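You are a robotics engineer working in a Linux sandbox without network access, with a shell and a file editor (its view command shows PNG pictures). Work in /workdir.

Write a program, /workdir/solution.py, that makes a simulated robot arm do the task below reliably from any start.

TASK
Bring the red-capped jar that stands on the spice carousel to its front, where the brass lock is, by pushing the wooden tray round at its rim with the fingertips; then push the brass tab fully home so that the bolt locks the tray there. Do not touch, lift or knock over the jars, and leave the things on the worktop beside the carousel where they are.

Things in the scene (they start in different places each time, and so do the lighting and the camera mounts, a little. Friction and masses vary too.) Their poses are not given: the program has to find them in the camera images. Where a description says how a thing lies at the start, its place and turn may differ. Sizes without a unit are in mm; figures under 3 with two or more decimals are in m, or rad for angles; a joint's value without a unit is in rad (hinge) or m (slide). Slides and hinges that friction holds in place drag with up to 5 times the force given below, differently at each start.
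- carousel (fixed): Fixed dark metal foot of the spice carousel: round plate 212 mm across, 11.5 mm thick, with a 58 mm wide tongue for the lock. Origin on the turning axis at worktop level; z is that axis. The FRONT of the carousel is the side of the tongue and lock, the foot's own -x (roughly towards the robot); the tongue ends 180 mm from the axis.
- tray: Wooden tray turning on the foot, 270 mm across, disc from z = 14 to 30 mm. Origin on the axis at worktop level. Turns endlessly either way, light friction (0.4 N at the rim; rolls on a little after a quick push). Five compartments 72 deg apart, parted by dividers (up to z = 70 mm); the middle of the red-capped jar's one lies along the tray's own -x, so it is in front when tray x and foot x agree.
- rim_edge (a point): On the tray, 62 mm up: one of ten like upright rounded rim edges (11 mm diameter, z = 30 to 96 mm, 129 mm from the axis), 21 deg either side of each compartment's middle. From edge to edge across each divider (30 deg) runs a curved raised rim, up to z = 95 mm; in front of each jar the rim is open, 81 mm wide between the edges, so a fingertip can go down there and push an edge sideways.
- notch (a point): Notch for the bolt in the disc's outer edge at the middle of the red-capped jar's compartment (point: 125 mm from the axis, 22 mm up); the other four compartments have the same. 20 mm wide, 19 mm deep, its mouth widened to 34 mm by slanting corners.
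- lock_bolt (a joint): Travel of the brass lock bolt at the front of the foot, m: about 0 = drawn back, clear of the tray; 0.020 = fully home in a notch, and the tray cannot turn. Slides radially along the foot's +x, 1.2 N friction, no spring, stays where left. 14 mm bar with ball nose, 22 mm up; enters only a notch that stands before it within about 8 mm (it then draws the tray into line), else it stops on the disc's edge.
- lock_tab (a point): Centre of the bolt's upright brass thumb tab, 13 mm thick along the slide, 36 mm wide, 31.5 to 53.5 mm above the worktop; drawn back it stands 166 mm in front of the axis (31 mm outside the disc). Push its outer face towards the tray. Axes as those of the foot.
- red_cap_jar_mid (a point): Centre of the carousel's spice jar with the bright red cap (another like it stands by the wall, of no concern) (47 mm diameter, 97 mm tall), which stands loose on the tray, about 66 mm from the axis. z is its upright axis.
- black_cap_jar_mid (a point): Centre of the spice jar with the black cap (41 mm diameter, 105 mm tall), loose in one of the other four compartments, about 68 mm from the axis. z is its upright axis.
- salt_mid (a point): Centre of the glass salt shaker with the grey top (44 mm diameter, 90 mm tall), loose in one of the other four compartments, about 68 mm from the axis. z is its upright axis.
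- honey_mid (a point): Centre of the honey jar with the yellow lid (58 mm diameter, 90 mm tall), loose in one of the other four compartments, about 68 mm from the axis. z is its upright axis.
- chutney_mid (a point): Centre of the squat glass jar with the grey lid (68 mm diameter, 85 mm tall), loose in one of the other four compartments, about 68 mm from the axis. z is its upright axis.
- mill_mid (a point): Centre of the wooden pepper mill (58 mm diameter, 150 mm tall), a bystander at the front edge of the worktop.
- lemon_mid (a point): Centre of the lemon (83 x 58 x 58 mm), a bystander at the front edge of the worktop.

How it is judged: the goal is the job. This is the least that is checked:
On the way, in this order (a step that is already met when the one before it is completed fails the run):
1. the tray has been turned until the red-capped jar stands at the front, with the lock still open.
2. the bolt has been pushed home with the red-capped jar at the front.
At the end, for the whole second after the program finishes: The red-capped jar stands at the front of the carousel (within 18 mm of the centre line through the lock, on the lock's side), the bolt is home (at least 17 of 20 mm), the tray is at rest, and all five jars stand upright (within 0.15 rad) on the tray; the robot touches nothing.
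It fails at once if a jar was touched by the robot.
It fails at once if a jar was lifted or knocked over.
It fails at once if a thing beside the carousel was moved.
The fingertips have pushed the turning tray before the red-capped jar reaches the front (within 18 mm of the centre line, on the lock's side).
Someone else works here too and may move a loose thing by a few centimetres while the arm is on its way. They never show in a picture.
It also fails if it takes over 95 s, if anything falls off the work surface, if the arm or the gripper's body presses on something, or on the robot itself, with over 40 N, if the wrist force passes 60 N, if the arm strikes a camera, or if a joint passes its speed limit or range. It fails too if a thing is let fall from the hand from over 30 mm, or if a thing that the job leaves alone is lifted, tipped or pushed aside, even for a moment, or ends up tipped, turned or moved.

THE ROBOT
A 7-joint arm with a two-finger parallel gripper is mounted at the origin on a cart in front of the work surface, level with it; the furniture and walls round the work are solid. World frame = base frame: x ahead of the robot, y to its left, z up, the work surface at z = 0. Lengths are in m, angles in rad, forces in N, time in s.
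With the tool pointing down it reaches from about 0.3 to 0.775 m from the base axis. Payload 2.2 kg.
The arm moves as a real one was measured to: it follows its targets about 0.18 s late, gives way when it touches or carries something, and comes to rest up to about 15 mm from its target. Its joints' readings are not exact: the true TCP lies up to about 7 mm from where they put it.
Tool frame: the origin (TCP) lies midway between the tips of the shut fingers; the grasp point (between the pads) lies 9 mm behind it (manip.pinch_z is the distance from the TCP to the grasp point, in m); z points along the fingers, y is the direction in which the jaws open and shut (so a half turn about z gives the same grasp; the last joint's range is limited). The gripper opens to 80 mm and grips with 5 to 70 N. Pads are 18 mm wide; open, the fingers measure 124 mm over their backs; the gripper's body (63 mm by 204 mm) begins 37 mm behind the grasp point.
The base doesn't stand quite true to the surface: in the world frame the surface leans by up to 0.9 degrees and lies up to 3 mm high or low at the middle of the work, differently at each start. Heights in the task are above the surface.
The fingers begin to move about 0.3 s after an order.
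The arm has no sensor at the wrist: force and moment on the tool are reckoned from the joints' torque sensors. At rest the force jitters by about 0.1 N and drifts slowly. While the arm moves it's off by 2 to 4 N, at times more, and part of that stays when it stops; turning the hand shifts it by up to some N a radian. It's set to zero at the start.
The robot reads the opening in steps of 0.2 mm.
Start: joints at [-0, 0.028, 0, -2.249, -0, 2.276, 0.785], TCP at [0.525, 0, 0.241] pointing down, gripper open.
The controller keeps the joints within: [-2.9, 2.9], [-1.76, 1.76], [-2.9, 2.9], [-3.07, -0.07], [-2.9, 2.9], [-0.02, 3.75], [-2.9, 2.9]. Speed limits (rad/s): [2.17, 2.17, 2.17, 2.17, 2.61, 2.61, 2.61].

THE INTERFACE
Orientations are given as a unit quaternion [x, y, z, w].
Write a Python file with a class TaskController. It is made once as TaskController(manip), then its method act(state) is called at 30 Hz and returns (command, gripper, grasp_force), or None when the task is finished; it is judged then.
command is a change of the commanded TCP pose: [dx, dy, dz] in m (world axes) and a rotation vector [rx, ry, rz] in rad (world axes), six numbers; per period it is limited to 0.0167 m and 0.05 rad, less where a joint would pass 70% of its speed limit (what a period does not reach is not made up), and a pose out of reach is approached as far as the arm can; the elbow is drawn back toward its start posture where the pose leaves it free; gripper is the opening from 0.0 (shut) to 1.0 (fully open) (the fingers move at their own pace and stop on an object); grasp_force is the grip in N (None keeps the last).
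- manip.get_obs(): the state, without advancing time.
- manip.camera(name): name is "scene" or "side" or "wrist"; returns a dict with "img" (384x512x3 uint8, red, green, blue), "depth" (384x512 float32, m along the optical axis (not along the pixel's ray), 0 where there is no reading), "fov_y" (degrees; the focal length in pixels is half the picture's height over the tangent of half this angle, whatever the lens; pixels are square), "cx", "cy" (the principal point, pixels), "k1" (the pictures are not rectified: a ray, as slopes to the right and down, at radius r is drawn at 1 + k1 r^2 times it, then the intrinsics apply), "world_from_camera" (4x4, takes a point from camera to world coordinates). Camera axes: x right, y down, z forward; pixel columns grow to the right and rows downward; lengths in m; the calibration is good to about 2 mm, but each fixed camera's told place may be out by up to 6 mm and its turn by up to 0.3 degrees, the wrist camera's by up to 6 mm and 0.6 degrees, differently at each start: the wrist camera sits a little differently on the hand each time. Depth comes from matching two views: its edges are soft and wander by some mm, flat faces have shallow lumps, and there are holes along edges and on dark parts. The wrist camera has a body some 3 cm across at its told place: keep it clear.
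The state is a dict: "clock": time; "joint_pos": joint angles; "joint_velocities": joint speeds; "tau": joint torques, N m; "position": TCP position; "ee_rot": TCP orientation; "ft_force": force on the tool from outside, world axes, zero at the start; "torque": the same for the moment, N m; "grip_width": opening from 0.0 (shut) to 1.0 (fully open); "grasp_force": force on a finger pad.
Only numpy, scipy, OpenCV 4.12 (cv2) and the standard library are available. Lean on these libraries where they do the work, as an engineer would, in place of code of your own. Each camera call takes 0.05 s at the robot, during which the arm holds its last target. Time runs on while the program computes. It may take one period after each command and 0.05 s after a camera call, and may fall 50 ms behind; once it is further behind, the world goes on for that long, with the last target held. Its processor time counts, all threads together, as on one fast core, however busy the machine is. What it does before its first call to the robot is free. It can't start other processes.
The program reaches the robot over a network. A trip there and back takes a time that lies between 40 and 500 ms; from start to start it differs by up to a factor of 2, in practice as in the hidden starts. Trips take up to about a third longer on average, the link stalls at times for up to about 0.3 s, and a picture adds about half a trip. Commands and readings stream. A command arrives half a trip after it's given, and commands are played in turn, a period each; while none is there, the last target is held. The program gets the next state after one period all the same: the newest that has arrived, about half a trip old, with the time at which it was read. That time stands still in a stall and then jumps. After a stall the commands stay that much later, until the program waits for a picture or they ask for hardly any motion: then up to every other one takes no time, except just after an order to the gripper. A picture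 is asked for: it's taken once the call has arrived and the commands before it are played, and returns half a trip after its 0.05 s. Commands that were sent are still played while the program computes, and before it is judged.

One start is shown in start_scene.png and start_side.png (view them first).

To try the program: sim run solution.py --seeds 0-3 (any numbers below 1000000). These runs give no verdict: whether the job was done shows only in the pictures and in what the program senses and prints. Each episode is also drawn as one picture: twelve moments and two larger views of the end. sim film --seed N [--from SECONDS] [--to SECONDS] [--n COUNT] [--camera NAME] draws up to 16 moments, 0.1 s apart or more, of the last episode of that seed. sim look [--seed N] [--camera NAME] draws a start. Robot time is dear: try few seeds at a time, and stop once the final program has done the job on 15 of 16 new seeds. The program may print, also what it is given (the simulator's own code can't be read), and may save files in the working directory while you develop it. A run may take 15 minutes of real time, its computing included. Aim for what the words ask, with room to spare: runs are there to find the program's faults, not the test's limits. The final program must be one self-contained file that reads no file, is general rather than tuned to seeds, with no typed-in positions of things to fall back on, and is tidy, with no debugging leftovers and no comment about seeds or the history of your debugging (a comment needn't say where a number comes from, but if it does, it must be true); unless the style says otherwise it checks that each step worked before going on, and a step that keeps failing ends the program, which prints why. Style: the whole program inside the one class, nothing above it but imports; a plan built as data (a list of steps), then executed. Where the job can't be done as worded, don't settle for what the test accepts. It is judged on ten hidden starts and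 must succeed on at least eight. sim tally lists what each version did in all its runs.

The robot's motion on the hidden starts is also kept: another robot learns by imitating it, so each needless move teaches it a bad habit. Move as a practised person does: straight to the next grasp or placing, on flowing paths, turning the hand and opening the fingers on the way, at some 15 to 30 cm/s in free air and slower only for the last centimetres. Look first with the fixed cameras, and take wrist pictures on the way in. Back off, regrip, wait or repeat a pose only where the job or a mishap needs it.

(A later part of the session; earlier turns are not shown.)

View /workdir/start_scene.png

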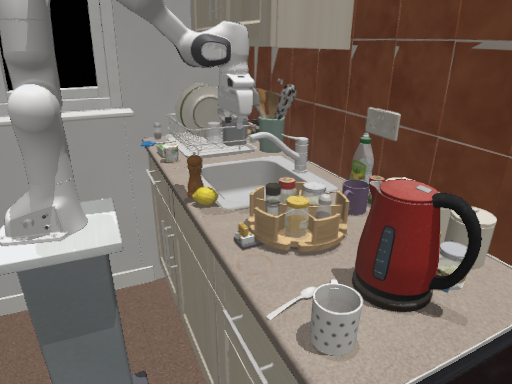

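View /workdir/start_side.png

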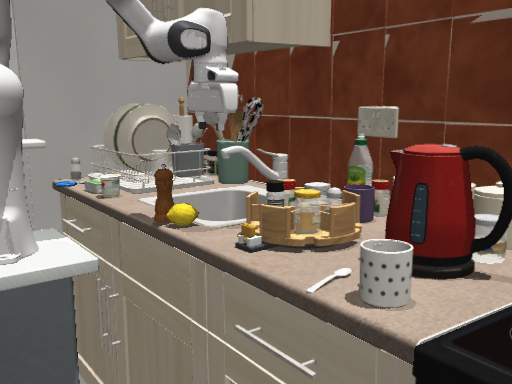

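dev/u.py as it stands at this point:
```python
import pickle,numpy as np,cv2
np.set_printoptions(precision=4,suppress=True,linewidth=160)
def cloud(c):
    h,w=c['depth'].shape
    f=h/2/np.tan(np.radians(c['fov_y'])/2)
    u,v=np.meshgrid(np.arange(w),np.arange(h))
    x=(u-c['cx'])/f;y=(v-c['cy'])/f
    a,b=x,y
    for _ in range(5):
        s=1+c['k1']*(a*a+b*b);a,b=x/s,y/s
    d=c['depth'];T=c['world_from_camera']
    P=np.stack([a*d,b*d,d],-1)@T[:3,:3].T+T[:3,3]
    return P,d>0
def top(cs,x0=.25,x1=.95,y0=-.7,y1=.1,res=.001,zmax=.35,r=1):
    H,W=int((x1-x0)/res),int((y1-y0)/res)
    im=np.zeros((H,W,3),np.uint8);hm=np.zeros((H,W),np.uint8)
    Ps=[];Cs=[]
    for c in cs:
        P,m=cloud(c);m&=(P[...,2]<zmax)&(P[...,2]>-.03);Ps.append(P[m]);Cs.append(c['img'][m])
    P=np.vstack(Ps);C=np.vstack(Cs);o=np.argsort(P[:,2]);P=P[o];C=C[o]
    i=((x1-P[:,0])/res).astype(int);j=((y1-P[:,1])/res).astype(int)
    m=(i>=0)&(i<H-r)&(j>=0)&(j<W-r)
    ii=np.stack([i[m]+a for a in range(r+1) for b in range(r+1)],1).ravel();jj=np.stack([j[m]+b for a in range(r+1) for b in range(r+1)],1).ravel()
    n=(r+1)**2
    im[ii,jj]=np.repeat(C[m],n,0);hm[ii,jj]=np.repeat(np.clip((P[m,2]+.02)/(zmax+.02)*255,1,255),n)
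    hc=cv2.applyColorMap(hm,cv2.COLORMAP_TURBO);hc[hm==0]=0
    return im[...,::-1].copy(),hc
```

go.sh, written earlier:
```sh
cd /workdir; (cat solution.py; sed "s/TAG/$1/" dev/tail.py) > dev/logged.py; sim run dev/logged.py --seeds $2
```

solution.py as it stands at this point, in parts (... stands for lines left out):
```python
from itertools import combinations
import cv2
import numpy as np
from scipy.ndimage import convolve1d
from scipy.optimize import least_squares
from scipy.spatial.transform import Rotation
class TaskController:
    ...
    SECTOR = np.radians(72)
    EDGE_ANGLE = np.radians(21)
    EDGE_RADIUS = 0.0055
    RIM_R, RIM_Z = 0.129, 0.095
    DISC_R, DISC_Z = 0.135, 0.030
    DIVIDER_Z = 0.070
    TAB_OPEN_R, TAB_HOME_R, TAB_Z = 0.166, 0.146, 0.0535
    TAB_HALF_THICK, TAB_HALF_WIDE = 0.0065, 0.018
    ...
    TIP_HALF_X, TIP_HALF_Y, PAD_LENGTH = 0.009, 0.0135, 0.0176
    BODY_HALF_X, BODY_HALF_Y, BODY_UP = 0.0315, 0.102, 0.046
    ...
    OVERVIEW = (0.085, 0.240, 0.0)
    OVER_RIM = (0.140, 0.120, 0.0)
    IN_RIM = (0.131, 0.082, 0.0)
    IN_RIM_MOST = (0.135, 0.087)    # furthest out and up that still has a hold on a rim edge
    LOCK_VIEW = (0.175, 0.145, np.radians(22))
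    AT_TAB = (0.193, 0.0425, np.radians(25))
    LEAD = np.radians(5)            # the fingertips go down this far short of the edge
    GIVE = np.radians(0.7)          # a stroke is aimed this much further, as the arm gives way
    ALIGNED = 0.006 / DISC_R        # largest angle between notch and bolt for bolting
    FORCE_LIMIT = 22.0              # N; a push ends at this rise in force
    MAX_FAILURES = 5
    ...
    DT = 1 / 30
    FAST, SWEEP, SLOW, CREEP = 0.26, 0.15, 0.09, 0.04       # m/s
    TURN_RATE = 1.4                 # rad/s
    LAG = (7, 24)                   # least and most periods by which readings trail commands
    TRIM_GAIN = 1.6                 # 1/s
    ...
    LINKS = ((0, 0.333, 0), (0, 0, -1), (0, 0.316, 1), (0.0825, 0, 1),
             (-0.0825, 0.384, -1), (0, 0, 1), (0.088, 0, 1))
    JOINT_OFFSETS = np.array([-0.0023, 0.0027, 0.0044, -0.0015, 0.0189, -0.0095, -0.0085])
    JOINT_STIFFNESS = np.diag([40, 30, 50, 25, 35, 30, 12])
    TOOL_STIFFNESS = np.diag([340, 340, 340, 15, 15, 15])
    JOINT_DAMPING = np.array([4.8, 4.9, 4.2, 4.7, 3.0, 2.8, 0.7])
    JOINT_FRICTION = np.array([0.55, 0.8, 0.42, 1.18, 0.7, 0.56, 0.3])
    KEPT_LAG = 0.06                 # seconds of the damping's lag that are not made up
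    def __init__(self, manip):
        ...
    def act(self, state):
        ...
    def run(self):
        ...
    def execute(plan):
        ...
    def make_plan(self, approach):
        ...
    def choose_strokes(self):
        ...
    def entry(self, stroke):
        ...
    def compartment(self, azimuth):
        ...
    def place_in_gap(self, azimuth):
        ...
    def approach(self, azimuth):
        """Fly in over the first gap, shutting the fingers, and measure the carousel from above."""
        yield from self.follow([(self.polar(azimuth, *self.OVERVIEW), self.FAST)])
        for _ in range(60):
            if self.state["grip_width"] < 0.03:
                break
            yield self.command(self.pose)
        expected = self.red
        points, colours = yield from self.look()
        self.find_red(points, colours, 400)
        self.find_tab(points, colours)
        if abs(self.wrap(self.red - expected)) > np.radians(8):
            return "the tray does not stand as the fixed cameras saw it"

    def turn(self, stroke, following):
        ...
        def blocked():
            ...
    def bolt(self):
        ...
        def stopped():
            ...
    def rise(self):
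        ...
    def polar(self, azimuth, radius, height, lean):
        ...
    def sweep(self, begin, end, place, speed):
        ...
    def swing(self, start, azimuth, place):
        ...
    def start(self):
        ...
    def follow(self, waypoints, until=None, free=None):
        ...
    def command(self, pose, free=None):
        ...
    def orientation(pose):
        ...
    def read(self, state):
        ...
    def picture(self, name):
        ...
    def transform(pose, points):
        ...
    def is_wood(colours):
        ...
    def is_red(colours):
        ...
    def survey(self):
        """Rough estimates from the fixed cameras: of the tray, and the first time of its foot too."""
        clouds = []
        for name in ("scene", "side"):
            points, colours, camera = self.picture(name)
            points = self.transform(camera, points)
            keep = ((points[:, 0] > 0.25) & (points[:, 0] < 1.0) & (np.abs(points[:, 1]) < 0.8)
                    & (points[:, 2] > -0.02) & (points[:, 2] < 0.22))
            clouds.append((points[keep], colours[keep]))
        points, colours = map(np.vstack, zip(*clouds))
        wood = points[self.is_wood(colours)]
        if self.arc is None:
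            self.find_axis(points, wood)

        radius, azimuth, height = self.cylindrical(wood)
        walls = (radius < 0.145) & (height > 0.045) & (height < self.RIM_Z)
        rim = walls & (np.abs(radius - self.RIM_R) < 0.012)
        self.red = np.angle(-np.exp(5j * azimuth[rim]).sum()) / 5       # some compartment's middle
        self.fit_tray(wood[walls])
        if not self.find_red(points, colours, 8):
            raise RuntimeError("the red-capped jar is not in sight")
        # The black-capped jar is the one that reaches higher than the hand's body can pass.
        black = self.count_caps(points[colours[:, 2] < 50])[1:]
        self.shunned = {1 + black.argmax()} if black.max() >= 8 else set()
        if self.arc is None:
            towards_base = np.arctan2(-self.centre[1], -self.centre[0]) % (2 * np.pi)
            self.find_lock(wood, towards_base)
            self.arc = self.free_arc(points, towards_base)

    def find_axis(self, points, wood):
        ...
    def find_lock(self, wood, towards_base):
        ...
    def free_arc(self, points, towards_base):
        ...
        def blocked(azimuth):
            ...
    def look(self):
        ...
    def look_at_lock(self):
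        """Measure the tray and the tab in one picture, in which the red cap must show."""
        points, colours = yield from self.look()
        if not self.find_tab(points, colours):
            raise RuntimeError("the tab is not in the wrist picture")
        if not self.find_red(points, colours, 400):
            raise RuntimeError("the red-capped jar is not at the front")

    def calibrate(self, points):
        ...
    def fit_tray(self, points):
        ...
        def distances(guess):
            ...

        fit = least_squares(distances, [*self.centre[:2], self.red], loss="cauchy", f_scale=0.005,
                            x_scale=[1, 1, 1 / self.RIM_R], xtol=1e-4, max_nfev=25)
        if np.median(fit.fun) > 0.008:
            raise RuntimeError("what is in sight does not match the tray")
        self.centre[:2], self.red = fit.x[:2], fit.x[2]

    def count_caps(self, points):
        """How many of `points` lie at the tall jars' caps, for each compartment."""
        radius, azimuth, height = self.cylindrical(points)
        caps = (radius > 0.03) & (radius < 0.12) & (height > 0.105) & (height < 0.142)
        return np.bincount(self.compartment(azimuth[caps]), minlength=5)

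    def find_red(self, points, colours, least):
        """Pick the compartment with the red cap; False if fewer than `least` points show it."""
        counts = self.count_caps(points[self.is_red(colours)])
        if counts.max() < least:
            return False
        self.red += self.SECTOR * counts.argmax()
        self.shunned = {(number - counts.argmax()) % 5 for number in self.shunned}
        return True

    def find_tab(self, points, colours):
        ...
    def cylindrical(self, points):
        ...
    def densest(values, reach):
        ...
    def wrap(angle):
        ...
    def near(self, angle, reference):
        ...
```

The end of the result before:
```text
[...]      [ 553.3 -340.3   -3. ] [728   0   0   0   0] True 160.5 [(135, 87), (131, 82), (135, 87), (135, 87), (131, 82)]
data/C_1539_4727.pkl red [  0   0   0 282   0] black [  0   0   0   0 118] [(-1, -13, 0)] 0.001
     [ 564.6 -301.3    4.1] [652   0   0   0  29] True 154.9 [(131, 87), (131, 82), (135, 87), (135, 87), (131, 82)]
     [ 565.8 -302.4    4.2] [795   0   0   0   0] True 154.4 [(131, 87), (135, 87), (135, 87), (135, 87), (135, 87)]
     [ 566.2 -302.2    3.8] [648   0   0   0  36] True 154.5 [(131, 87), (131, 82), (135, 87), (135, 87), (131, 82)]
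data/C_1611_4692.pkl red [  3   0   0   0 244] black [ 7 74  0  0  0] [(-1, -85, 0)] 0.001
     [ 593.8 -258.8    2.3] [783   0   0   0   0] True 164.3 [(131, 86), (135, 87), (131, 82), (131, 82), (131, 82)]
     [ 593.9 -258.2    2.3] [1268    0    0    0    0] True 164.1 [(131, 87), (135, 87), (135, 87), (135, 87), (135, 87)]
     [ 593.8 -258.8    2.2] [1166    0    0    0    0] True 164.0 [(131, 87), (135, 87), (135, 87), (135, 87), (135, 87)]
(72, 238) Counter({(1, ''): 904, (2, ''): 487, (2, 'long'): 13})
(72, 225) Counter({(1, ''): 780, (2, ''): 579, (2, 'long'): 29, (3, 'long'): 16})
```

```bash
cd /workdir; cat > dev/blk.py <<'E'
import sys,glob;sys.path.insert(0,'.')
from u import *
from solution import TaskController as TC
class M:
    def camera(s,n): return s.p[n]
for f in sorted(glob.glob('data/[BC]_*')):
    d=pickle.load(open(f,'rb'))
    m=M();m.p={p['name']:p for p in d['pics'][:3]};t=TC(m);t.read(d['log'][0]['st']);t.start();t.survey();print(f,t.shunned)
    for n in('scene','side'):
        P,C,T=t.picture(n);P=t.transform(T,P)
        print('  ',n,*[t.count_caps(P[(C[:,2]<v)&~t.is_red(C)]) for v in(50,65,80)])
E
python dev/blk.py
```

```text
data/B_1326_4369.pkl {np.int64(3)}
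   scene [ 0  0  0 53  0] [ 0  0  0 70  0] [ 0  0  0 73  0]
   side [ 0  0  0 80  0] [ 0  0  0 82  0] [ 0  0  0 82  0]
data/B_1385_4347.pkl {np.int64(4)}
   scene [0 0 0 0 0] [  0   0   0   0 110] [  1   0   0   0 165]
   side [  5   0   0   0 122] [  6   0   0   0 122] [  7   0   0   0 122]
data/B_1601_4477.pkl {np.int64(1)}
   scene [ 0 65  0  0  0] [ 0 89  0  0  0] [ 0 92  0  0  0]
   side [ 0 80  0  0  0] [ 0 83  0  0  0] [ 0 87  0  0  0]
data/C_1214_4238.pkl set()
   scene [0 0 0 0 0] [ 0  0  0  0 61] [ 0  0  0  0 78]
   side [0 0 0 0 0] [ 0  0  0  0 76] [ 0  0  0  0 76]
data/C_1259_4628.pkl {np.int64(2)}
   scene [0 0 0 0 0] [0 0 5 0 0] [ 0  0 57  0  0]
   side [ 0  0 49  0  0] [ 0  0 55  0  0] [ 0  0 56  0  0]
data/C_1366_4400.pkl {np.int64(4)}
   scene [ 0  0  0  0 96] [  0   0   0   0 137] [  0   0   0   0 157]
   side [  0   0   0   0 149] [  0   0   0   0 151] [  0   0   0   0 152]
data/C_1454_4286.pkl {np.int64(2)}
   scene [ 0  0 66  0  0] [ 0  0 75  0  0] [  0   0 104   0   0]
   side [  0   0 123   0   0] [  0   0 130   0   0] [  0   0 134   0   0]
data/C_1539_4727.pkl {np.int64(4)}
   scene [0 0 0 0 0] [ 0  0  0  0 94] [  0   0   0   2 127]
   side [  0   0   0   0 118] [  0   0   0   0 120] [  0   0   0   0 120]
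data/C_1611_4692.pkl {np.int64(1)}
   scene [0 0 0 0 0] [ 0 56  0  0  0] [ 0 83  0  0  0]
   side [ 7 74  0  0  0] [ 7 78  0  0  0] [ 7 78  0  0  0]
```

```bash
cd /workdir; python - <<'E'
s=open('solution.py').read()
def between(a,b,new):
    global s
    i=s.index(a);j=s.index(b,i);s=s[:i]+new+s[j:]
between("        black = self.count_caps","        if self.arc is None:\n            towards",'''        numbers, shades = self.caps(points, colours)
        darkest = numbers[numbers > 0][np.argsort(shades[numbers > 0, 2])[:40]]
        self.shunned = {np.bincount(darkest).argmax()} if len(darkest) else set()
''')
between("    def count_caps(","        if counts.max() < least",'''    def caps(self, points, colours):
        """Compartment numbers and colours of the points at the height of the jars' caps."""
        radius, azimuth, height = self.cylindrical(points)
        caps = (radius > 0.03) & (radius < 0.12) & (height > 0.105) & (height < 0.142)
        return self.compartment(azimuth[caps]), colours[caps]

    def find_red(self, points, colours, least):
        """Pick the compartment with the red cap; False if fewer than `least` points show it."""
        numbers, shades = self.caps(points, colours)
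        counts = np.bincount(numbers[self.is_red(shades)], minlength=5)
''')
s=s.replace("        self.find_red(points, colours, 400)","        self.find_red(points, colours, 300)").replace("if not self.find_red(points, colours, 400)","if not self.find_red(points, colours, 120)")
open('solution.py','w').write(s)
E
sed -i '/for n in(/,$d' dev/blk.py; python dev/blk.py;  bash dev/go.sh D 3-5;  bash dev/go.sh D 9-11
```

```text
data/B_1326_4369.pkl {np.int64(3)}
data/B_1385_4347.pkl {np.int64(4)}
data/B_1601_4477.pkl {np.int64(1)}
data/C_1214_4238.pkl {np.int64(4)}
data/C_1259_4628.pkl {np.int64(2)}
data/C_1366_4400.pkl {np.int64(4)}
data/C_1454_4286.pkl {np.int64(2)}
data/C_1539_4727.pkl {np.int64(4)}
data/C_1611_4692.pkl {np.int64(1)}
seed 3: ran (15.22 s, 0.09 s of it while the program computed)
  peaks (forces smoothed over 0.04 s; joint_speed as a share of its limit): {'wrist_N': 18.55, 'joint_speed': 0.58}
  printed:
    0.0 survey [ 584.2 -314.7   -7.6] red 255.6 front 172.8 tab None
     arc [ 72. 239.] shun {np.int64(4)}
     strokes [(-1, 104, 62), (-1, 248, 0)]
     shift [-0.  -0.6  1.8]
    1.9 look - - 96/120 94/120 112/133 [ 584.8 -314.4   -2.1] red 255.9 front 172.8 tab None
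         tab True 161.5 front 170.7 miss 85.1
         gap 3 [0.131 0.082 0.   ]
    6.8 look 101/127 - - - - [ 585.9 -314.5   -3.5] red 230.1 front 170.7 tab 161.5
         gap 0 [0.131 0.087 0.   ]
    10.0 look 102/127 - - - - [ 584.5 -313.8   -3.7] red 169.5 front 170.7 tab 161.5
         tab True 163.8 front 170.9 miss -1.4
    13.8 look 103/127 - - - - [ 584.5 -313.7   -3.7] red 169.9 front 170.9 tab 163.8
         tab True 145.7 front 170.9 miss -1.0
    Done: the red-capped jar is in front and the bolt is home.
    D_1366_4400
seed 4: ran (32.22 s)
  peaks (forces smoothed over 0.04 s; joint_speed as a share of its limit): {'wrist_N': 3.68, 'joint_speed': 0.69}
  printed:
    0.0 survey [ 561.5 -302.1    3.5] red 243.2 front 155.8 tab None
     arc [ 72. 242.] shun {np.int64(4)}
     strokes [(-1, 236, 0)]
     shift [ 0.9 -0.6 -5.5]
    2.5 look 101/128 95/114 - - 88/135 [ 564.5 -301.3    4.1] red 243.4 front 155.8 tab None
         tab True 163.4 front 154.8 miss 88.7
         gap 0 [0.131 0.087 0.   ]
    6.8 look 101/127 - - - - [ 565.5 -302.1    4.2] red 154.9 front 154.8 tab 163.4
         tab True 165.7 front 154.4 miss 0.6
    11.0 look 101/127 94/115 - - - [ 565.5 -302.2    4. ] red 155.0 front 154.4 tab 165.7
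         tab True 164.8 front 154.4 miss 0.6
    Failed: the bolt is 19 mm short of home.
    15.3 look 101/127 96/115 - - - [ 565.5 -302.     4.1] red 154.9 front 154.4 tab 164.8
         tab True 164.6 front 154.3 miss 0.6
    Failed: the bolt is 19 mm short of home.
    19.6 look 100/127 96/115 - - 86/134 [ 564.9 -301.9    4.1] red 154.9 front 154.3 tab 164.6
         tab True 164.1 front 154.3 miss 0.6
    Failed: the bolt is 18 mm short of home.
    23.8 look 100/127 95/115 - - 86/134 [ 565.1 -301.8    4.2] red 155.0 front 154.3 tab 164.1
         tab True 164.4 front 154.4 miss 0.6
    Failed: the red-capped jar is not at the front.
    24.8 survey [ 560.  -302.1    4.2] red 155.3 front 154.4 tab 164.4
     arc [ 72. 242.] shun {np.int64(4)}
    26.0 look 101/128 94/116 - - 88/135 [ 565.9 -302.5    3.8] red 154.5 front 154.4 tab 164.4
         tab True 164.1 front 154.5 miss 0.0
    30.8 look 100/127 95/115 - - 86/134 [ 564.8 -301.8    4.2] red 154.8 front 154.5 tab 164.1
         tab True 164.2 front 154.4 miss 0.4
    Failed: the red-capped jar is not at the front.
    Giving up after 5 failures; the last: the red-capped jar is not at the front.
    D_1539_4727
seed 5: ran (11.64 s)
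  peaks (forces smoothed over 0.04 s; joint_speed as a share of its limit): {'wrist_N': 21.14, 'joint_speed': 0.58}
  printed:
    0.0 survey [ 547.8 -338.6   -3.7] red 215.8 front 162.5 tab None
     arc [ 72. 238.] shun {np.int64(2)}
     strokes [(-1, 208, 0)]
     shift [-3.2 -1.7 -3.7]
    2.7 look 114/127 100/115 - - 81/119 [ 553.7 -340.    -3.5] red 213.6 front 162.5 tab None
         tab True 163.8 front 161.0 miss 52.6
         gap 0 [0.135 0.087 0.   ]
    6.3 look 113/127 - - - - [ 552.6 -339.    -2.6] red 159.7 front 161.0 tab 163.8
         tab True 165.6 front 160.5 miss -0.8
    10.2 look 113/127 - - - - [ 551.9 -339.8   -2.7] red 159.6 front 160.5 tab 165.6
         tab True 145.6 front 160.0 miss -0.3
    Done: the red-capped jar is in front and the bolt is home.
    D_1454_4286
seed 3 drawn, picture: /workdir/pics/film_30_3.png
seed 4 drawn, picture: /workdir/pics/film_30_4.png
seed 5 drawn, picture: /workdir/pics/film_30_5.png
3 run
seed 9: ran (11.17 s)
  peaks (forces smoothed over 0.04 s; joint_speed as a share of its limit): {'wrist_N': 14.36, 'joint_speed': 0.62}
  printed:
    0.0 survey [ 594.8 -338.3    5.4] red 115.7 front 179.6 tab None
     arc [ 72. 228.] shun {np.int64(2)}
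     strokes [(1, 123, 0)]
     shift [ 0.6 -2.1  1.2]
    2.2 look 89/127 95/116 - - 79/118 [ 603.9 -338.7    1.1] red 114.6 front 179.6 tab None
         tab True 164.5 front 178.0 miss -63.4
         gap 0 [0.131 0.082 0.   ]
    6.1 look 90/127 - - - - [ 603.5 -337.     1.7] red 180.5 front 178.0 tab 164.5
         tab True 165.6 front 178.0 miss 2.5
    9.7 look 89/127 - - - - [ 603.4 -337.1    1.5] red 179.8 front 178.0 tab 165.6
         tab True 146.2 front 178.0 miss 1.8
    Done: the red-capped jar is in front and the bolt is home.
    D_1394_4483
seed 10: ran (12.99 s, 0.07 s of it while the program computed)
  peaks (forces smoothed over 0.04 s; joint_speed as a share of its limit): {'wrist_N': 19.39, 'joint_speed': 0.52}
  printed:
    0.0 survey [ 569.3 -320.5    4.5] red 73.2 front 155.9 tab None
     arc [ 72. 241.] shun {np.int64(2)}
     strokes [(1, 153, 0)]
     shift [ 4.3  3.3 -3.6]
    2.3 look 107/128 84/119 119/135 - - [ 575.3 -324.3    0.9] red 71.9 front 155.9 tab None
         tab True 165.1 front 156.3 miss -84.5
         gap 1 [0.131 0.082 0.   ]
    7.6 look 108/128 - - - - [ 574.1 -323.9    1.2] red 157.4 front 156.3 tab 165.1
         tab True 165.1 front 156.3 miss 1.1
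    11.5 look 107/128 - - - - [ 574.  -323.7    1.2] red 157.3 front 156.3 tab 165.1
         tab True 146.1 front 156.7 miss 0.6
    Done: the red-capped jar is in front and the bolt is home.
    D_1297_4392
seed 11: ran (30.07 s, 0.07 s of it while the program computed)
  peaks (forces smoothed over 0.04 s; joint_speed as a share of its limit): {'wrist_N': 1.89, 'joint_speed': 0.7}
  printed:
    0.0 survey [ 549.4 -291.7   -1.8] red 229.7 front 153.7 tab None
     arc [ 72. 242.] shun {np.int64(3)}
     strokes [(-1, 222, 0)]
     shift [ 5.6 -1.5 -2.5]
    2.6 look 85/128 111/117 - - 95/117 [ 557.8 -291.    -2.5] red 228.7 front 153.7 tab None
         tab True 162.0 front 152.6 miss 76.1
         gap 0 [0.131 0.082 0.   ]
    6.8 look 86/128 112/116 - - - [ 555.7 -290.8   -3.1] red 152.1 front 152.6 tab 162.0
         tab True 163.9 front 152.1 miss -0.0
    11.1 look 86/128 112/117 - - - [ 555.7 -291.    -3. ] red 152.0 front 152.1 tab 163.9
         tab True 163.8 front 152.1 miss -0.1
    Failed: the bolt is 18 mm short of home.
    15.5 look 85/128 111/117 - - 95/118 [ 554.6 -291.    -2.9] red 151.6 front 152.1 tab 163.8
         tab True 162.6 front 151.8 miss -0.2
    Failed: the bolt is 17 mm short of home.
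    19.9 look 85/128 112/117 - - 95/118 [ 554.6 -291.1   -2.8] red 151.7 front 151.8 tab 162.6
         tab True 163.0 front 152.1 miss -0.4
    Failed: the bolt is 17 mm short of home.
    24.2 look 85/128 112/117 - - - [ 554.7 -291.3   -2.8] red 151.7 front 152.1 tab 163.0
         tab True 163.1 front 152.3 miss -0.6
    Failed: the bolt is 17 mm short of home.
    28.6 look 85/127 112/116 - - - [ 554.6 -291.4   -2.7] red 151.6 front 152.3 tab 163.1
         tab True 163.0 front 152.2 miss -0.6
    Failed: the bolt is 17 mm short of home.
    Giving up after 5 failures; the last: the bolt is 17 mm short of home.
    D_1230_4596
seed 9 drawn, picture: /workdir/pics/film_33_9.png
seed 10 drawn, picture: /workdir/pics/film_33_10.png
seed 11 drawn, picture: /workdir/pics/film_33_11.png
3 run
```

```bash
cd /workdir; cat > dev/tq.py <<'E'
import sys
from u import *
d=pickle.load(open(sys.argv[1],'rb'));a,b,st=map(int,sys.argv[2:5])
def pol(p,c): 
    x,y,z=p-c;return '%6.1f %6.1f %6.1f'%(np.degrees(np.arctan2(y,x))%360,np.hypot(x,y)*1e3,z*1e3)
for i in range(a,min(b,len(d['log'])),st):
    l=d['log'][i];s=l['st'];print(i,'ref',pol(l['pose'][:3],l['c']),'act',pol(l['pos'],l['c']),s['joint_pos'].round(2),(l['trim']*1e3).round(1),s['ft_force'].round(0))
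E
python dev/tq.py data/D_1230_4596.pkl 160 310 5; echo; python dev/tq.py data/D_1297_4392.pkl 190 310 5;echo; python dev/tq.py data/D_1394_4483.pkl 50 180 4
```

```text
160 ref  151.3  170.5  141.9 act  140.2  136.3   90.7 [-0.19  0.28 -0.22 -2.4   0.1   2.68  0.97] [-1.5  0.1  0.3] [-3. -1. -1.]
165 ref  152.6  175.0  145.0 act  141.7  141.0  111.2 [-0.19  0.2  -0.22 -2.46  0.06  2.72  0.97] [-1.  -0.4  0.5] [0. 1. 1.]
170 ref  152.4  173.1  145.6 act  154.1  175.4  142.1 [-0.22  0.1  -0.22 -2.61 -0.01  2.91  0.96] [-0.7  0.   0.8] [-1.  2.  2.]
175 ref  152.2  176.0  137.9 act  152.7  174.6  142.7 [-0.26  0.01 -0.24 -2.8  -0.07  3.2   0.84] [-0.4  0.7  1.6] [-2.  2. -1.]
180 ref  152.1  183.3  111.7 act  152.6  174.1  143.1 [-0.23  0.01 -0.25 -2.8   0.02  3.21  0.77] [-0.3  0.8  2.2] [-3.  1.  0.]
185 ref  152.1  190.1   83.1 act  151.9  175.1  143.6 [-0.26  0.01 -0.15 -2.8   0.27  3.22  0.59] [-0.3  0.9  2.1] [-2. -0.  1.]
190 ref  152.1  192.9   62.6 act  150.6  178.1  142.9 [-0.42  0.02  0.06 -2.8   0.45  3.24  0.44] [-0.8 -0.1  1.8] [-3. -1.  1.]
195 ref  152.1  192.6   48.4 act  151.3  179.2  135.0 [-0.63  0.05  0.28 -2.8   0.49  3.28  0.4 ] [-1.3 -1.1  1.5] [-3.  0.  3.]
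200 ref  152.1  188.5   42.6 act  153.0  181.7  117.7 [-0.71  0.11  0.34 -2.79  0.47  3.34  0.4 ] [-1.2 -0.9  1.4] [-1. -1. -1.]
205 ref  152.1  181.9   42.5 act  153.6  180.4  102.1 [-0.74  0.18  0.35 -2.78  0.43  3.38  0.4 ] [-0.7  0.1  1.6] [-4.  1.  1.]
210 ref  152.1  175.2   42.5 act  153.7  175.4   93.4 [-0.74  0.22  0.34 -2.76  0.4   3.39  0.4 ] [-0.1  1.1 -0.2] [-1. -1.  0.]
215 ref  152.1  168.6   42.5 act  154.2  168.0   93.6 [-0.72  0.22  0.31 -2.74  0.39  3.37  0.4 ] [ 0.6  2.5 -7.4] [-1. -2.  1.]
220 ref  152.1  161.9   42.5 act  154.0  161.1   93.5 [-0.69  0.23  0.28 -2.72  0.39  3.37  0.4 ] [  1.3   3.8 -12. ] [-5.  0.  1.]
225 ref  152.1  155.2   42.5 act  153.2  155.2   87.7 [-0.66  0.26  0.25 -2.69  0.37  3.37  0.41] [  1.8   4.7 -12. ] [-3.  1. -1.]
230 ref  152.1  148.6   42.5 act  152.7  148.7   82.3 [-0.63  0.29  0.22 -2.67  0.36  3.37  0.43] [  2.    5.2 -12. ] [-3.  1.  1.]
235 ref  152.1  141.9   42.5 act  152.5  141.2   81.1 [-0.6   0.3   0.19 -2.65  0.35  3.36  0.44] [  2.1   5.4 -12. ] [-5.  0.  1.]
240 ref  152.1  135.2   42.5 act  152.2  133.9   81.4 [-0.57  0.31  0.16 -2.63  0.33  3.35  0.45] [  2.2   5.5 -12. ] [-3. -1.  2.]
245 ref  152.1  128.8   42.5 act  152.0  127.8   81.8 [-0.55  0.32  0.14 -2.61  0.32  3.34  0.46] [  2.2   5.5 -12. ] [-2.  1.  0.]
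250 ref  152.1  125.8   42.5 act  151.9  120.8   81.9 [-0.54  0.33  0.12 -2.59  0.31  3.33  0.48] [  2.1   5.4 -12. ] [-5.  2.  1.]
255 ref  152.1  126.0   42.5 act  152.0  114.7   82.1 [-0.52  0.34  0.1  -2.57  0.29  3.32  0.49] [  2.1   5.3 -12. ] [-3.  1.  0.]
260 ref  152.1  136.6   43.4 act  152.1  111.6   82.4 [-0.52  0.34  0.09 -2.56  0.28  3.32  0.5 ] [  2.1   5.3 -12. ] [-3.  3.  3.]
265 ref  152.1  159.8   46.3 act  152.0  111.7   82.5 [-0.52  0.34  0.09 -2.57  0.26  3.32  0.51] [  2.1   5.3 -12. ] [-4.  2.  2.]
270 ref  152.1  172.4   62.8 act  152.3  122.3   83.4 [-0.53  0.32  0.1  -2.6   0.24  3.35  0.53] [  2.1   5.3 -12. ] [-1. -0.  2.]
275 ref  152.1  173.7   92.4 act  152.4  145.0   86.0 [-0.55  0.28  0.12 -2.68  0.22  3.37  0.56] [  2.2   5.5 -12. ] [-2.  1.  0.]
280 ref  152.1  174.5  122.5 act  153.1  157.2   99.6 [-0.49  0.2   0.06 -2.71  0.22  3.3   0.56] [  2.3   5.8 -12. ] [-3.  1. -0.]
285 ref  152.1  174.9  142.7 act  153.5  157.5  124.0 [-0.3   0.12 -0.14 -2.72  0.17  3.22  0.6 ] [  2.9   6.8 -12. ] [-4. -0. -0.]
290 ref  152.1  175.0  145.0 act  151.6  156.2  146.2 [-0.19  0.04 -0.29 -2.73 -0.02  3.14  0.75] [  2.1   7.4 -12. ] [-2.  0. -1.]
295 ref  152.1  175.4  143.8 act  152.1  158.4  164.7 [-0.17 -0.03 -0.32 -2.73 -0.07  3.08  0.79] [  0.2   8.2 -12. ] [-3.  0. -0.]
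300 ref  152.1  179.4  127.2 act  152.1  160.8  162.8 [-0.17 -0.03 -0.32 -2.74 -0.07  3.08  0.79] [  0.2   8.3 -12. ] [ 0. -1.  1.]
305 ref  152.1  186.6   98.2 act  152.0  161.5  161.2 [-0.17 -0.02 -0.32 -2.75 -0.04  3.11  0.78] [  0.3   8.3 -12. ] [-1. -2.  1.]

190 ref  156.3  175.0  145.0 act  176.6  168.7  136.5 [-0.59  0.14 -0.07 -2.56 -0.02  3.03  0.16] [-0.3 -0.6 -2.8] [-1. -1. -1.]
195 ref  156.3  174.1  143.7 act  155.1  173.4  138.5 [-0.45  0.09 -0.09 -2.69  0.03  3.17  0.61] [-0.3 -1.2 -1.5] [-2. -0. -1.]
200 ref  156.3  179.1  127.8 act  155.2  173.4  138.7 [-0.45  0.09 -0.08 -2.69  0.05  3.17  0.61] [-0.6 -1.9  0.2] [-0. -1. -3.]
205 ref  156.3  186.4   98.9 act  155.3  173.1  138.4 [-0.5   0.09 -0.02 -2.69  0.08  3.19  0.59] [-1.  -2.8  1. ] [-0. -1.  0.]
210 ref  156.3  192.0   72.9 act  156.7  177.4  125.3 [-0.58  0.13  0.04 -2.71  0.09  3.28  0.58] [-1.1 -3.   1.2] [2. 2. 2.]
215 ref  156.3  193.0   56.0 act  157.1  186.4   96.8 [-0.6   0.23  0.07 -2.73  0.09  3.41  0.58] [-0.8 -2.4  1.3] [2. 2. 2.]
220 ref  156.3  191.4   44.5 act  156.8  195.4   67.6 [-0.61  0.32  0.08 -2.73  0.09  3.5   0.58] [-0.6 -1.9  1.2] [-1.  0. -2.]
225 ref  156.3  185.6   42.5 act  156.5  196.0   50.5 [-0.61  0.38  0.08 -2.71  0.08  3.54  0.58] [-0.5 -1.7  1.2] [-1.  0.  1.]
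230 ref  156.3  179.0   42.5 act  156.4  192.6   41.7 [-0.61  0.42  0.08 -2.69  0.08  3.55  0.58] [-0.5 -1.7  1.5] [-1. -1. -2.]
235 ref  156.3  172.3   42.5 act  156.5  186.2   40.3 [-0.61  0.43  0.08 -2.67  0.08  3.54  0.58] [-0.5 -1.6  2.1] [-0. -0.  0.]
240 ref  156.3  165.6   42.5 act  156.2  179.3   41.3 [-0.61  0.43  0.08 -2.65  0.08  3.52  0.58] [-0.5 -1.6  2.5] [-6.  0.  1.]
245 ref  156.3  159.0   42.5 act  156.3  177.7   41.1 [-0.6   0.43  0.07 -2.64  0.08  3.51  0.58] [-0.5 -1.6  2.9] [-5.  2. -1.]
250 ref  156.3  152.3   42.5 act  156.3  174.4   41.4 [-0.59  0.43  0.06 -2.63  0.08  3.49  0.58] [-0.5 -1.7  3.2] [-5.  3. -2.]
255 ref  156.3  145.6   42.5 act  156.3  169.0   41.4 [-0.59  0.43  0.06 -2.62  0.08  3.47  0.58] [-0.5 -1.7  3.5] [-7.  4. -1.]
260 ref  156.3  139.0   42.5 act  156.3  163.3   41.4 [-0.58  0.44  0.05 -2.6   0.08  3.46  0.58] [-0.5 -1.7  3.8] [-6.  3.  0.]
265 ref  156.3  137.3   42.6 act  156.3  159.6   40.9 [-0.58  0.44  0.05 -2.59  0.08  3.45  0.58] [-0.5 -1.7  4.2] [-15.   8.   9.]
270 ref  156.3  151.5   44.2 act  156.3  159.5   40.9 [-0.57  0.44  0.04 -2.58  0.08  3.44  0.58] [-0.5 -1.7  4.6] [-17.   9.   9.]
275 ref  156.3  169.9   53.9 act  156.3  160.0   41.8 [-0.57  0.44  0.04 -2.59  0.07  3.45  0.58] [-0.5 -1.7  4.9] [-4.  2. -3.]
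280 ref  156.3  173.5   81.0 act  156.4  162.7   46.5 [-0.58  0.43  0.04 -2.61  0.05  3.48  0.58] [-0.5 -1.7  5.2] [ 0.  0. -3.]
285 ref  156.3  174.2  111.3 act  156.6  170.4   58.4 [-0.58  0.38  0.04 -2.64  0.05  3.45  0.58] [-0.5 -1.6  5.1] [-1. -0. -2.]
290 ref  156.3  174.8  137.7 act  157.1  171.8   86.2 [-0.57  0.27  0.03 -2.66  0.05  3.34  0.58] [-0.3 -1.2  5.1] [ 1.  0. -0.]
295 ref  156.3  175.0  145.0 act  157.6  171.1  122.3 [-0.52  0.15 -0.02 -2.67  0.04  3.21  0.59] [ 0.1 -0.4  5.1] [ 0.  1. -1.]

50 ref  125.1   94.5  234.3 act  130.7   89.1  243.4 [-0.27  0.26 -0.2  -1.92  0.03  2.19  1.28] [-0.1  1.5  0.4] [-4. -2. -2.]
54 ref  123.0  105.4  207.1 act  129.7   89.6  243.5 [-0.27  0.26 -0.2  -1.92  0.03  2.19  1.29] [0.3 2.1 0.5] [-5. -1. -3.]
58 ref  122.6  118.2  175.0 act  126.5   91.1  240.5 [-0.27  0.26 -0.19 -1.93  0.03  2.21  1.3 ] [0.3 2.4 0.7] [-3. -4. -1.]
62 ref  122.3  130.6  143.2 act  123.0   99.4  223.9 [-0.27  0.26 -0.17 -1.98  0.03  2.27  1.32] [0.1 2.3 0.7] [-3. -5. -1.]
66 ref  122.2  137.6  118.7 act  121.9  112.0  196.3 [-0.27  0.28 -0.16 -2.04  0.03  2.35  1.33] [0.  1.8 0.5] [-2. -2. -1.]
70 ref  122.1  136.4  104.9 act  122.0  127.0  157.6 [-0.27  0.31 -0.14 -2.1   0.03  2.44  1.35] [-0.1  1.3  0.3] [-3. -1. -2.]
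74 ref  122.2  133.7   93.3 act  122.1  135.8  131.4 [-0.27  0.35 -0.13 -2.13  0.03  2.5   1.36] [-0.   1.   0.2] [-3. -1. -3.]
78 ref  123.2  131.5   84.4 act  121.8  139.7  112.3 [-0.27  0.38 -0.12 -2.13  0.04  2.53  1.36] [0.  0.7 0.2] [-3. -3. -2.]
82 ref  126.7  130.9   82.0 act  122.2  139.2   98.5 [-0.28  0.41 -0.11 -2.13  0.04  2.55  1.36] [ 0.4 -0.   0.4] [-2. -3. -1.]
86 ref  132.8  130.6   82.0 act  122.7  135.8   90.2 [-0.29  0.43 -0.1  -2.12  0.04  2.56  1.36] [ 0.9 -0.5  0.5] [-0. -2. -0.]
90 ref  141.1  130.5   82.0 act  124.5  133.5   83.3 [-0.31  0.45 -0.09 -2.12  0.04  2.58  1.34] [ 1.4 -0.8  0.5] [-3. -2. -2.]
94 ref  149.8  130.5   82.0 act  127.9  131.7   81.6 [-0.34  0.44 -0.08 -2.13  0.04  2.59  1.25] [ 1.6 -1.1  0.5] [-0. -2. -3.]
98 ref  158.5  130.5   82.0 act  133.4  130.2   81.5 [-0.38  0.43 -0.07 -2.15  0.04  2.6   1.12] [ 1.6 -1.1  0.6] [-1.  1. -1.]
102 ref  167.2  130.5   82.0 act  140.7  128.8   81.7 [-0.43  0.43 -0.05 -2.16  0.03  2.6   0.99] [ 1.4 -0.9  0.7] [ 1.  0. -3.]
106 ref  176.0  130.5   82.0 act  151.0  127.7   81.7 [-0.49  0.42 -0.03 -2.16  0.01  2.6   0.81] [ 1.  -0.6  0.7] [-1. -1. -0.]
110 ref  184.1  130.7   82.0 act  159.6  128.5   82.2 [-0.54  0.42 -0.01 -2.16 -0.01  2.6   0.64] [ 0.5 -0.5  0.7] [-0. -0. -2.]
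114 ref  188.8  130.9   82.0 act  168.4  128.5   82.8 [-0.6   0.44  0.02 -2.14 -0.03  2.58  0.46] [ 0.1 -0.3  0.6] [-2.  2. -3.]
118 ref  190.7  131.0   82.0 act  175.3  128.4   82.8 [-0.64  0.45  0.03 -2.11 -0.05  2.56  0.33] [-0.3 -0.3  0.4] [-1.  1. -0.]
122 ref  191.2  131.0   82.0 act  184.1  129.0   83.0 [-0.68  0.48  0.05 -2.06 -0.07  2.55  0.17] [-0.7 -0.3  0.2] [-1. -0. -0.]
126 ref  191.2  131.1   82.3 act  189.2  130.5   82.8 [-0.71  0.49  0.06 -2.04 -0.08  2.54  0.07] [-1.  -0.3  0. ] [1. 0. 1.]
130 ref  190.8  132.6   89.0 act  190.9  130.8   82.6 [-0.71  0.5   0.06 -2.03 -0.08  2.54  0.03] [-1.  -0.3 -0.1] [-2.  0. -0.]
134 ref  189.6  136.9  105.9 act  190.9  130.7   82.6 [-0.71  0.5   0.06 -2.03 -0.08  2.54  0.01] [-1.1 -0.3 -0.3] [-1.  1. -2.]
138 ref  187.0  145.3  122.1 act  191.0  130.7   83.4 [-0.71  0.5   0.06 -2.03 -0.08  2.54  0.01] [-1.1 -0.4 -0.3] [-2. -0. -2.]
142 ref  182.6  159.4  134.0 act  190.3  132.8   90.8 [-0.71  0.47  0.06 -2.05 -0.08  2.53  0.01] [-1.2 -0.5 -0.3] [ 1.  0. -3.]
146 ref  179.0  171.5  142.5 act  189.0  137.4  107.4 [-0.72  0.42  0.06 -2.1  -0.07  2.57  0.02] [-1.2 -0.7 -0.3] [ 1. -2. -2.]
150 ref  178.0  174.9  145.0 act  186.1  146.2  125.5 [-0.72  0.32  0.05 -2.24 -0.07  2.73  0.06] [-1.3 -0.9 -0.3] [ 2. -1. -3.]
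154 ref  178.0  175.0  145.0 act  182.0  162.8  137.3 [-0.71  0.24  0.04 -2.4  -0.07  2.95  0.12] [-1.5 -0.8 -0.6] [-2. -0. -1.]
158 ref  178.5  174.9  143.5 act  179.3  176.6  140.2 [-0.7   0.2   0.03 -2.5  -0.06  3.08  0.18] [-1.4 -0.3  0. ] [-1. -0. -1.]
162 ref  178.1  177.8  133.1 act  179.4  176.5  140.3 [-0.7   0.19  0.03 -2.5  -0.06  3.08  0.18] [-1.4  0.2  0.9] [-0. -2. -1.]
166 ref  178.0  183.4  111.3 act  179.3  175.9  140.7 [-0.7   0.2   0.03 -2.5  -0.06  3.09  0.18] [-1.4  0.8  1.5] [ 0. -2. -2.]
170 ref  178.0  189.0   88.1 act  178.8  175.6  137.9 [-0.68  0.2   0.01 -2.51 -0.06  3.12  0.18] [-1.4  1.2  1.6] [-0.  1.  0.]
174 ref  178.0  192.5   69.3 act  178.0  179.3  121.9 [-0.66  0.24 -0.01 -2.53 -0.06  3.2   0.18] [-1.4  1.4  1.7] [-2. -0. -1.]
178 ref  178.0  193.0   56.3 act  177.5  184.5  102.6 [-0.66  0.29 -0.02 -2.55 -0.06  3.28  0.18] [-1.4  1.1  1.7] [-1. -0. -0.]
```

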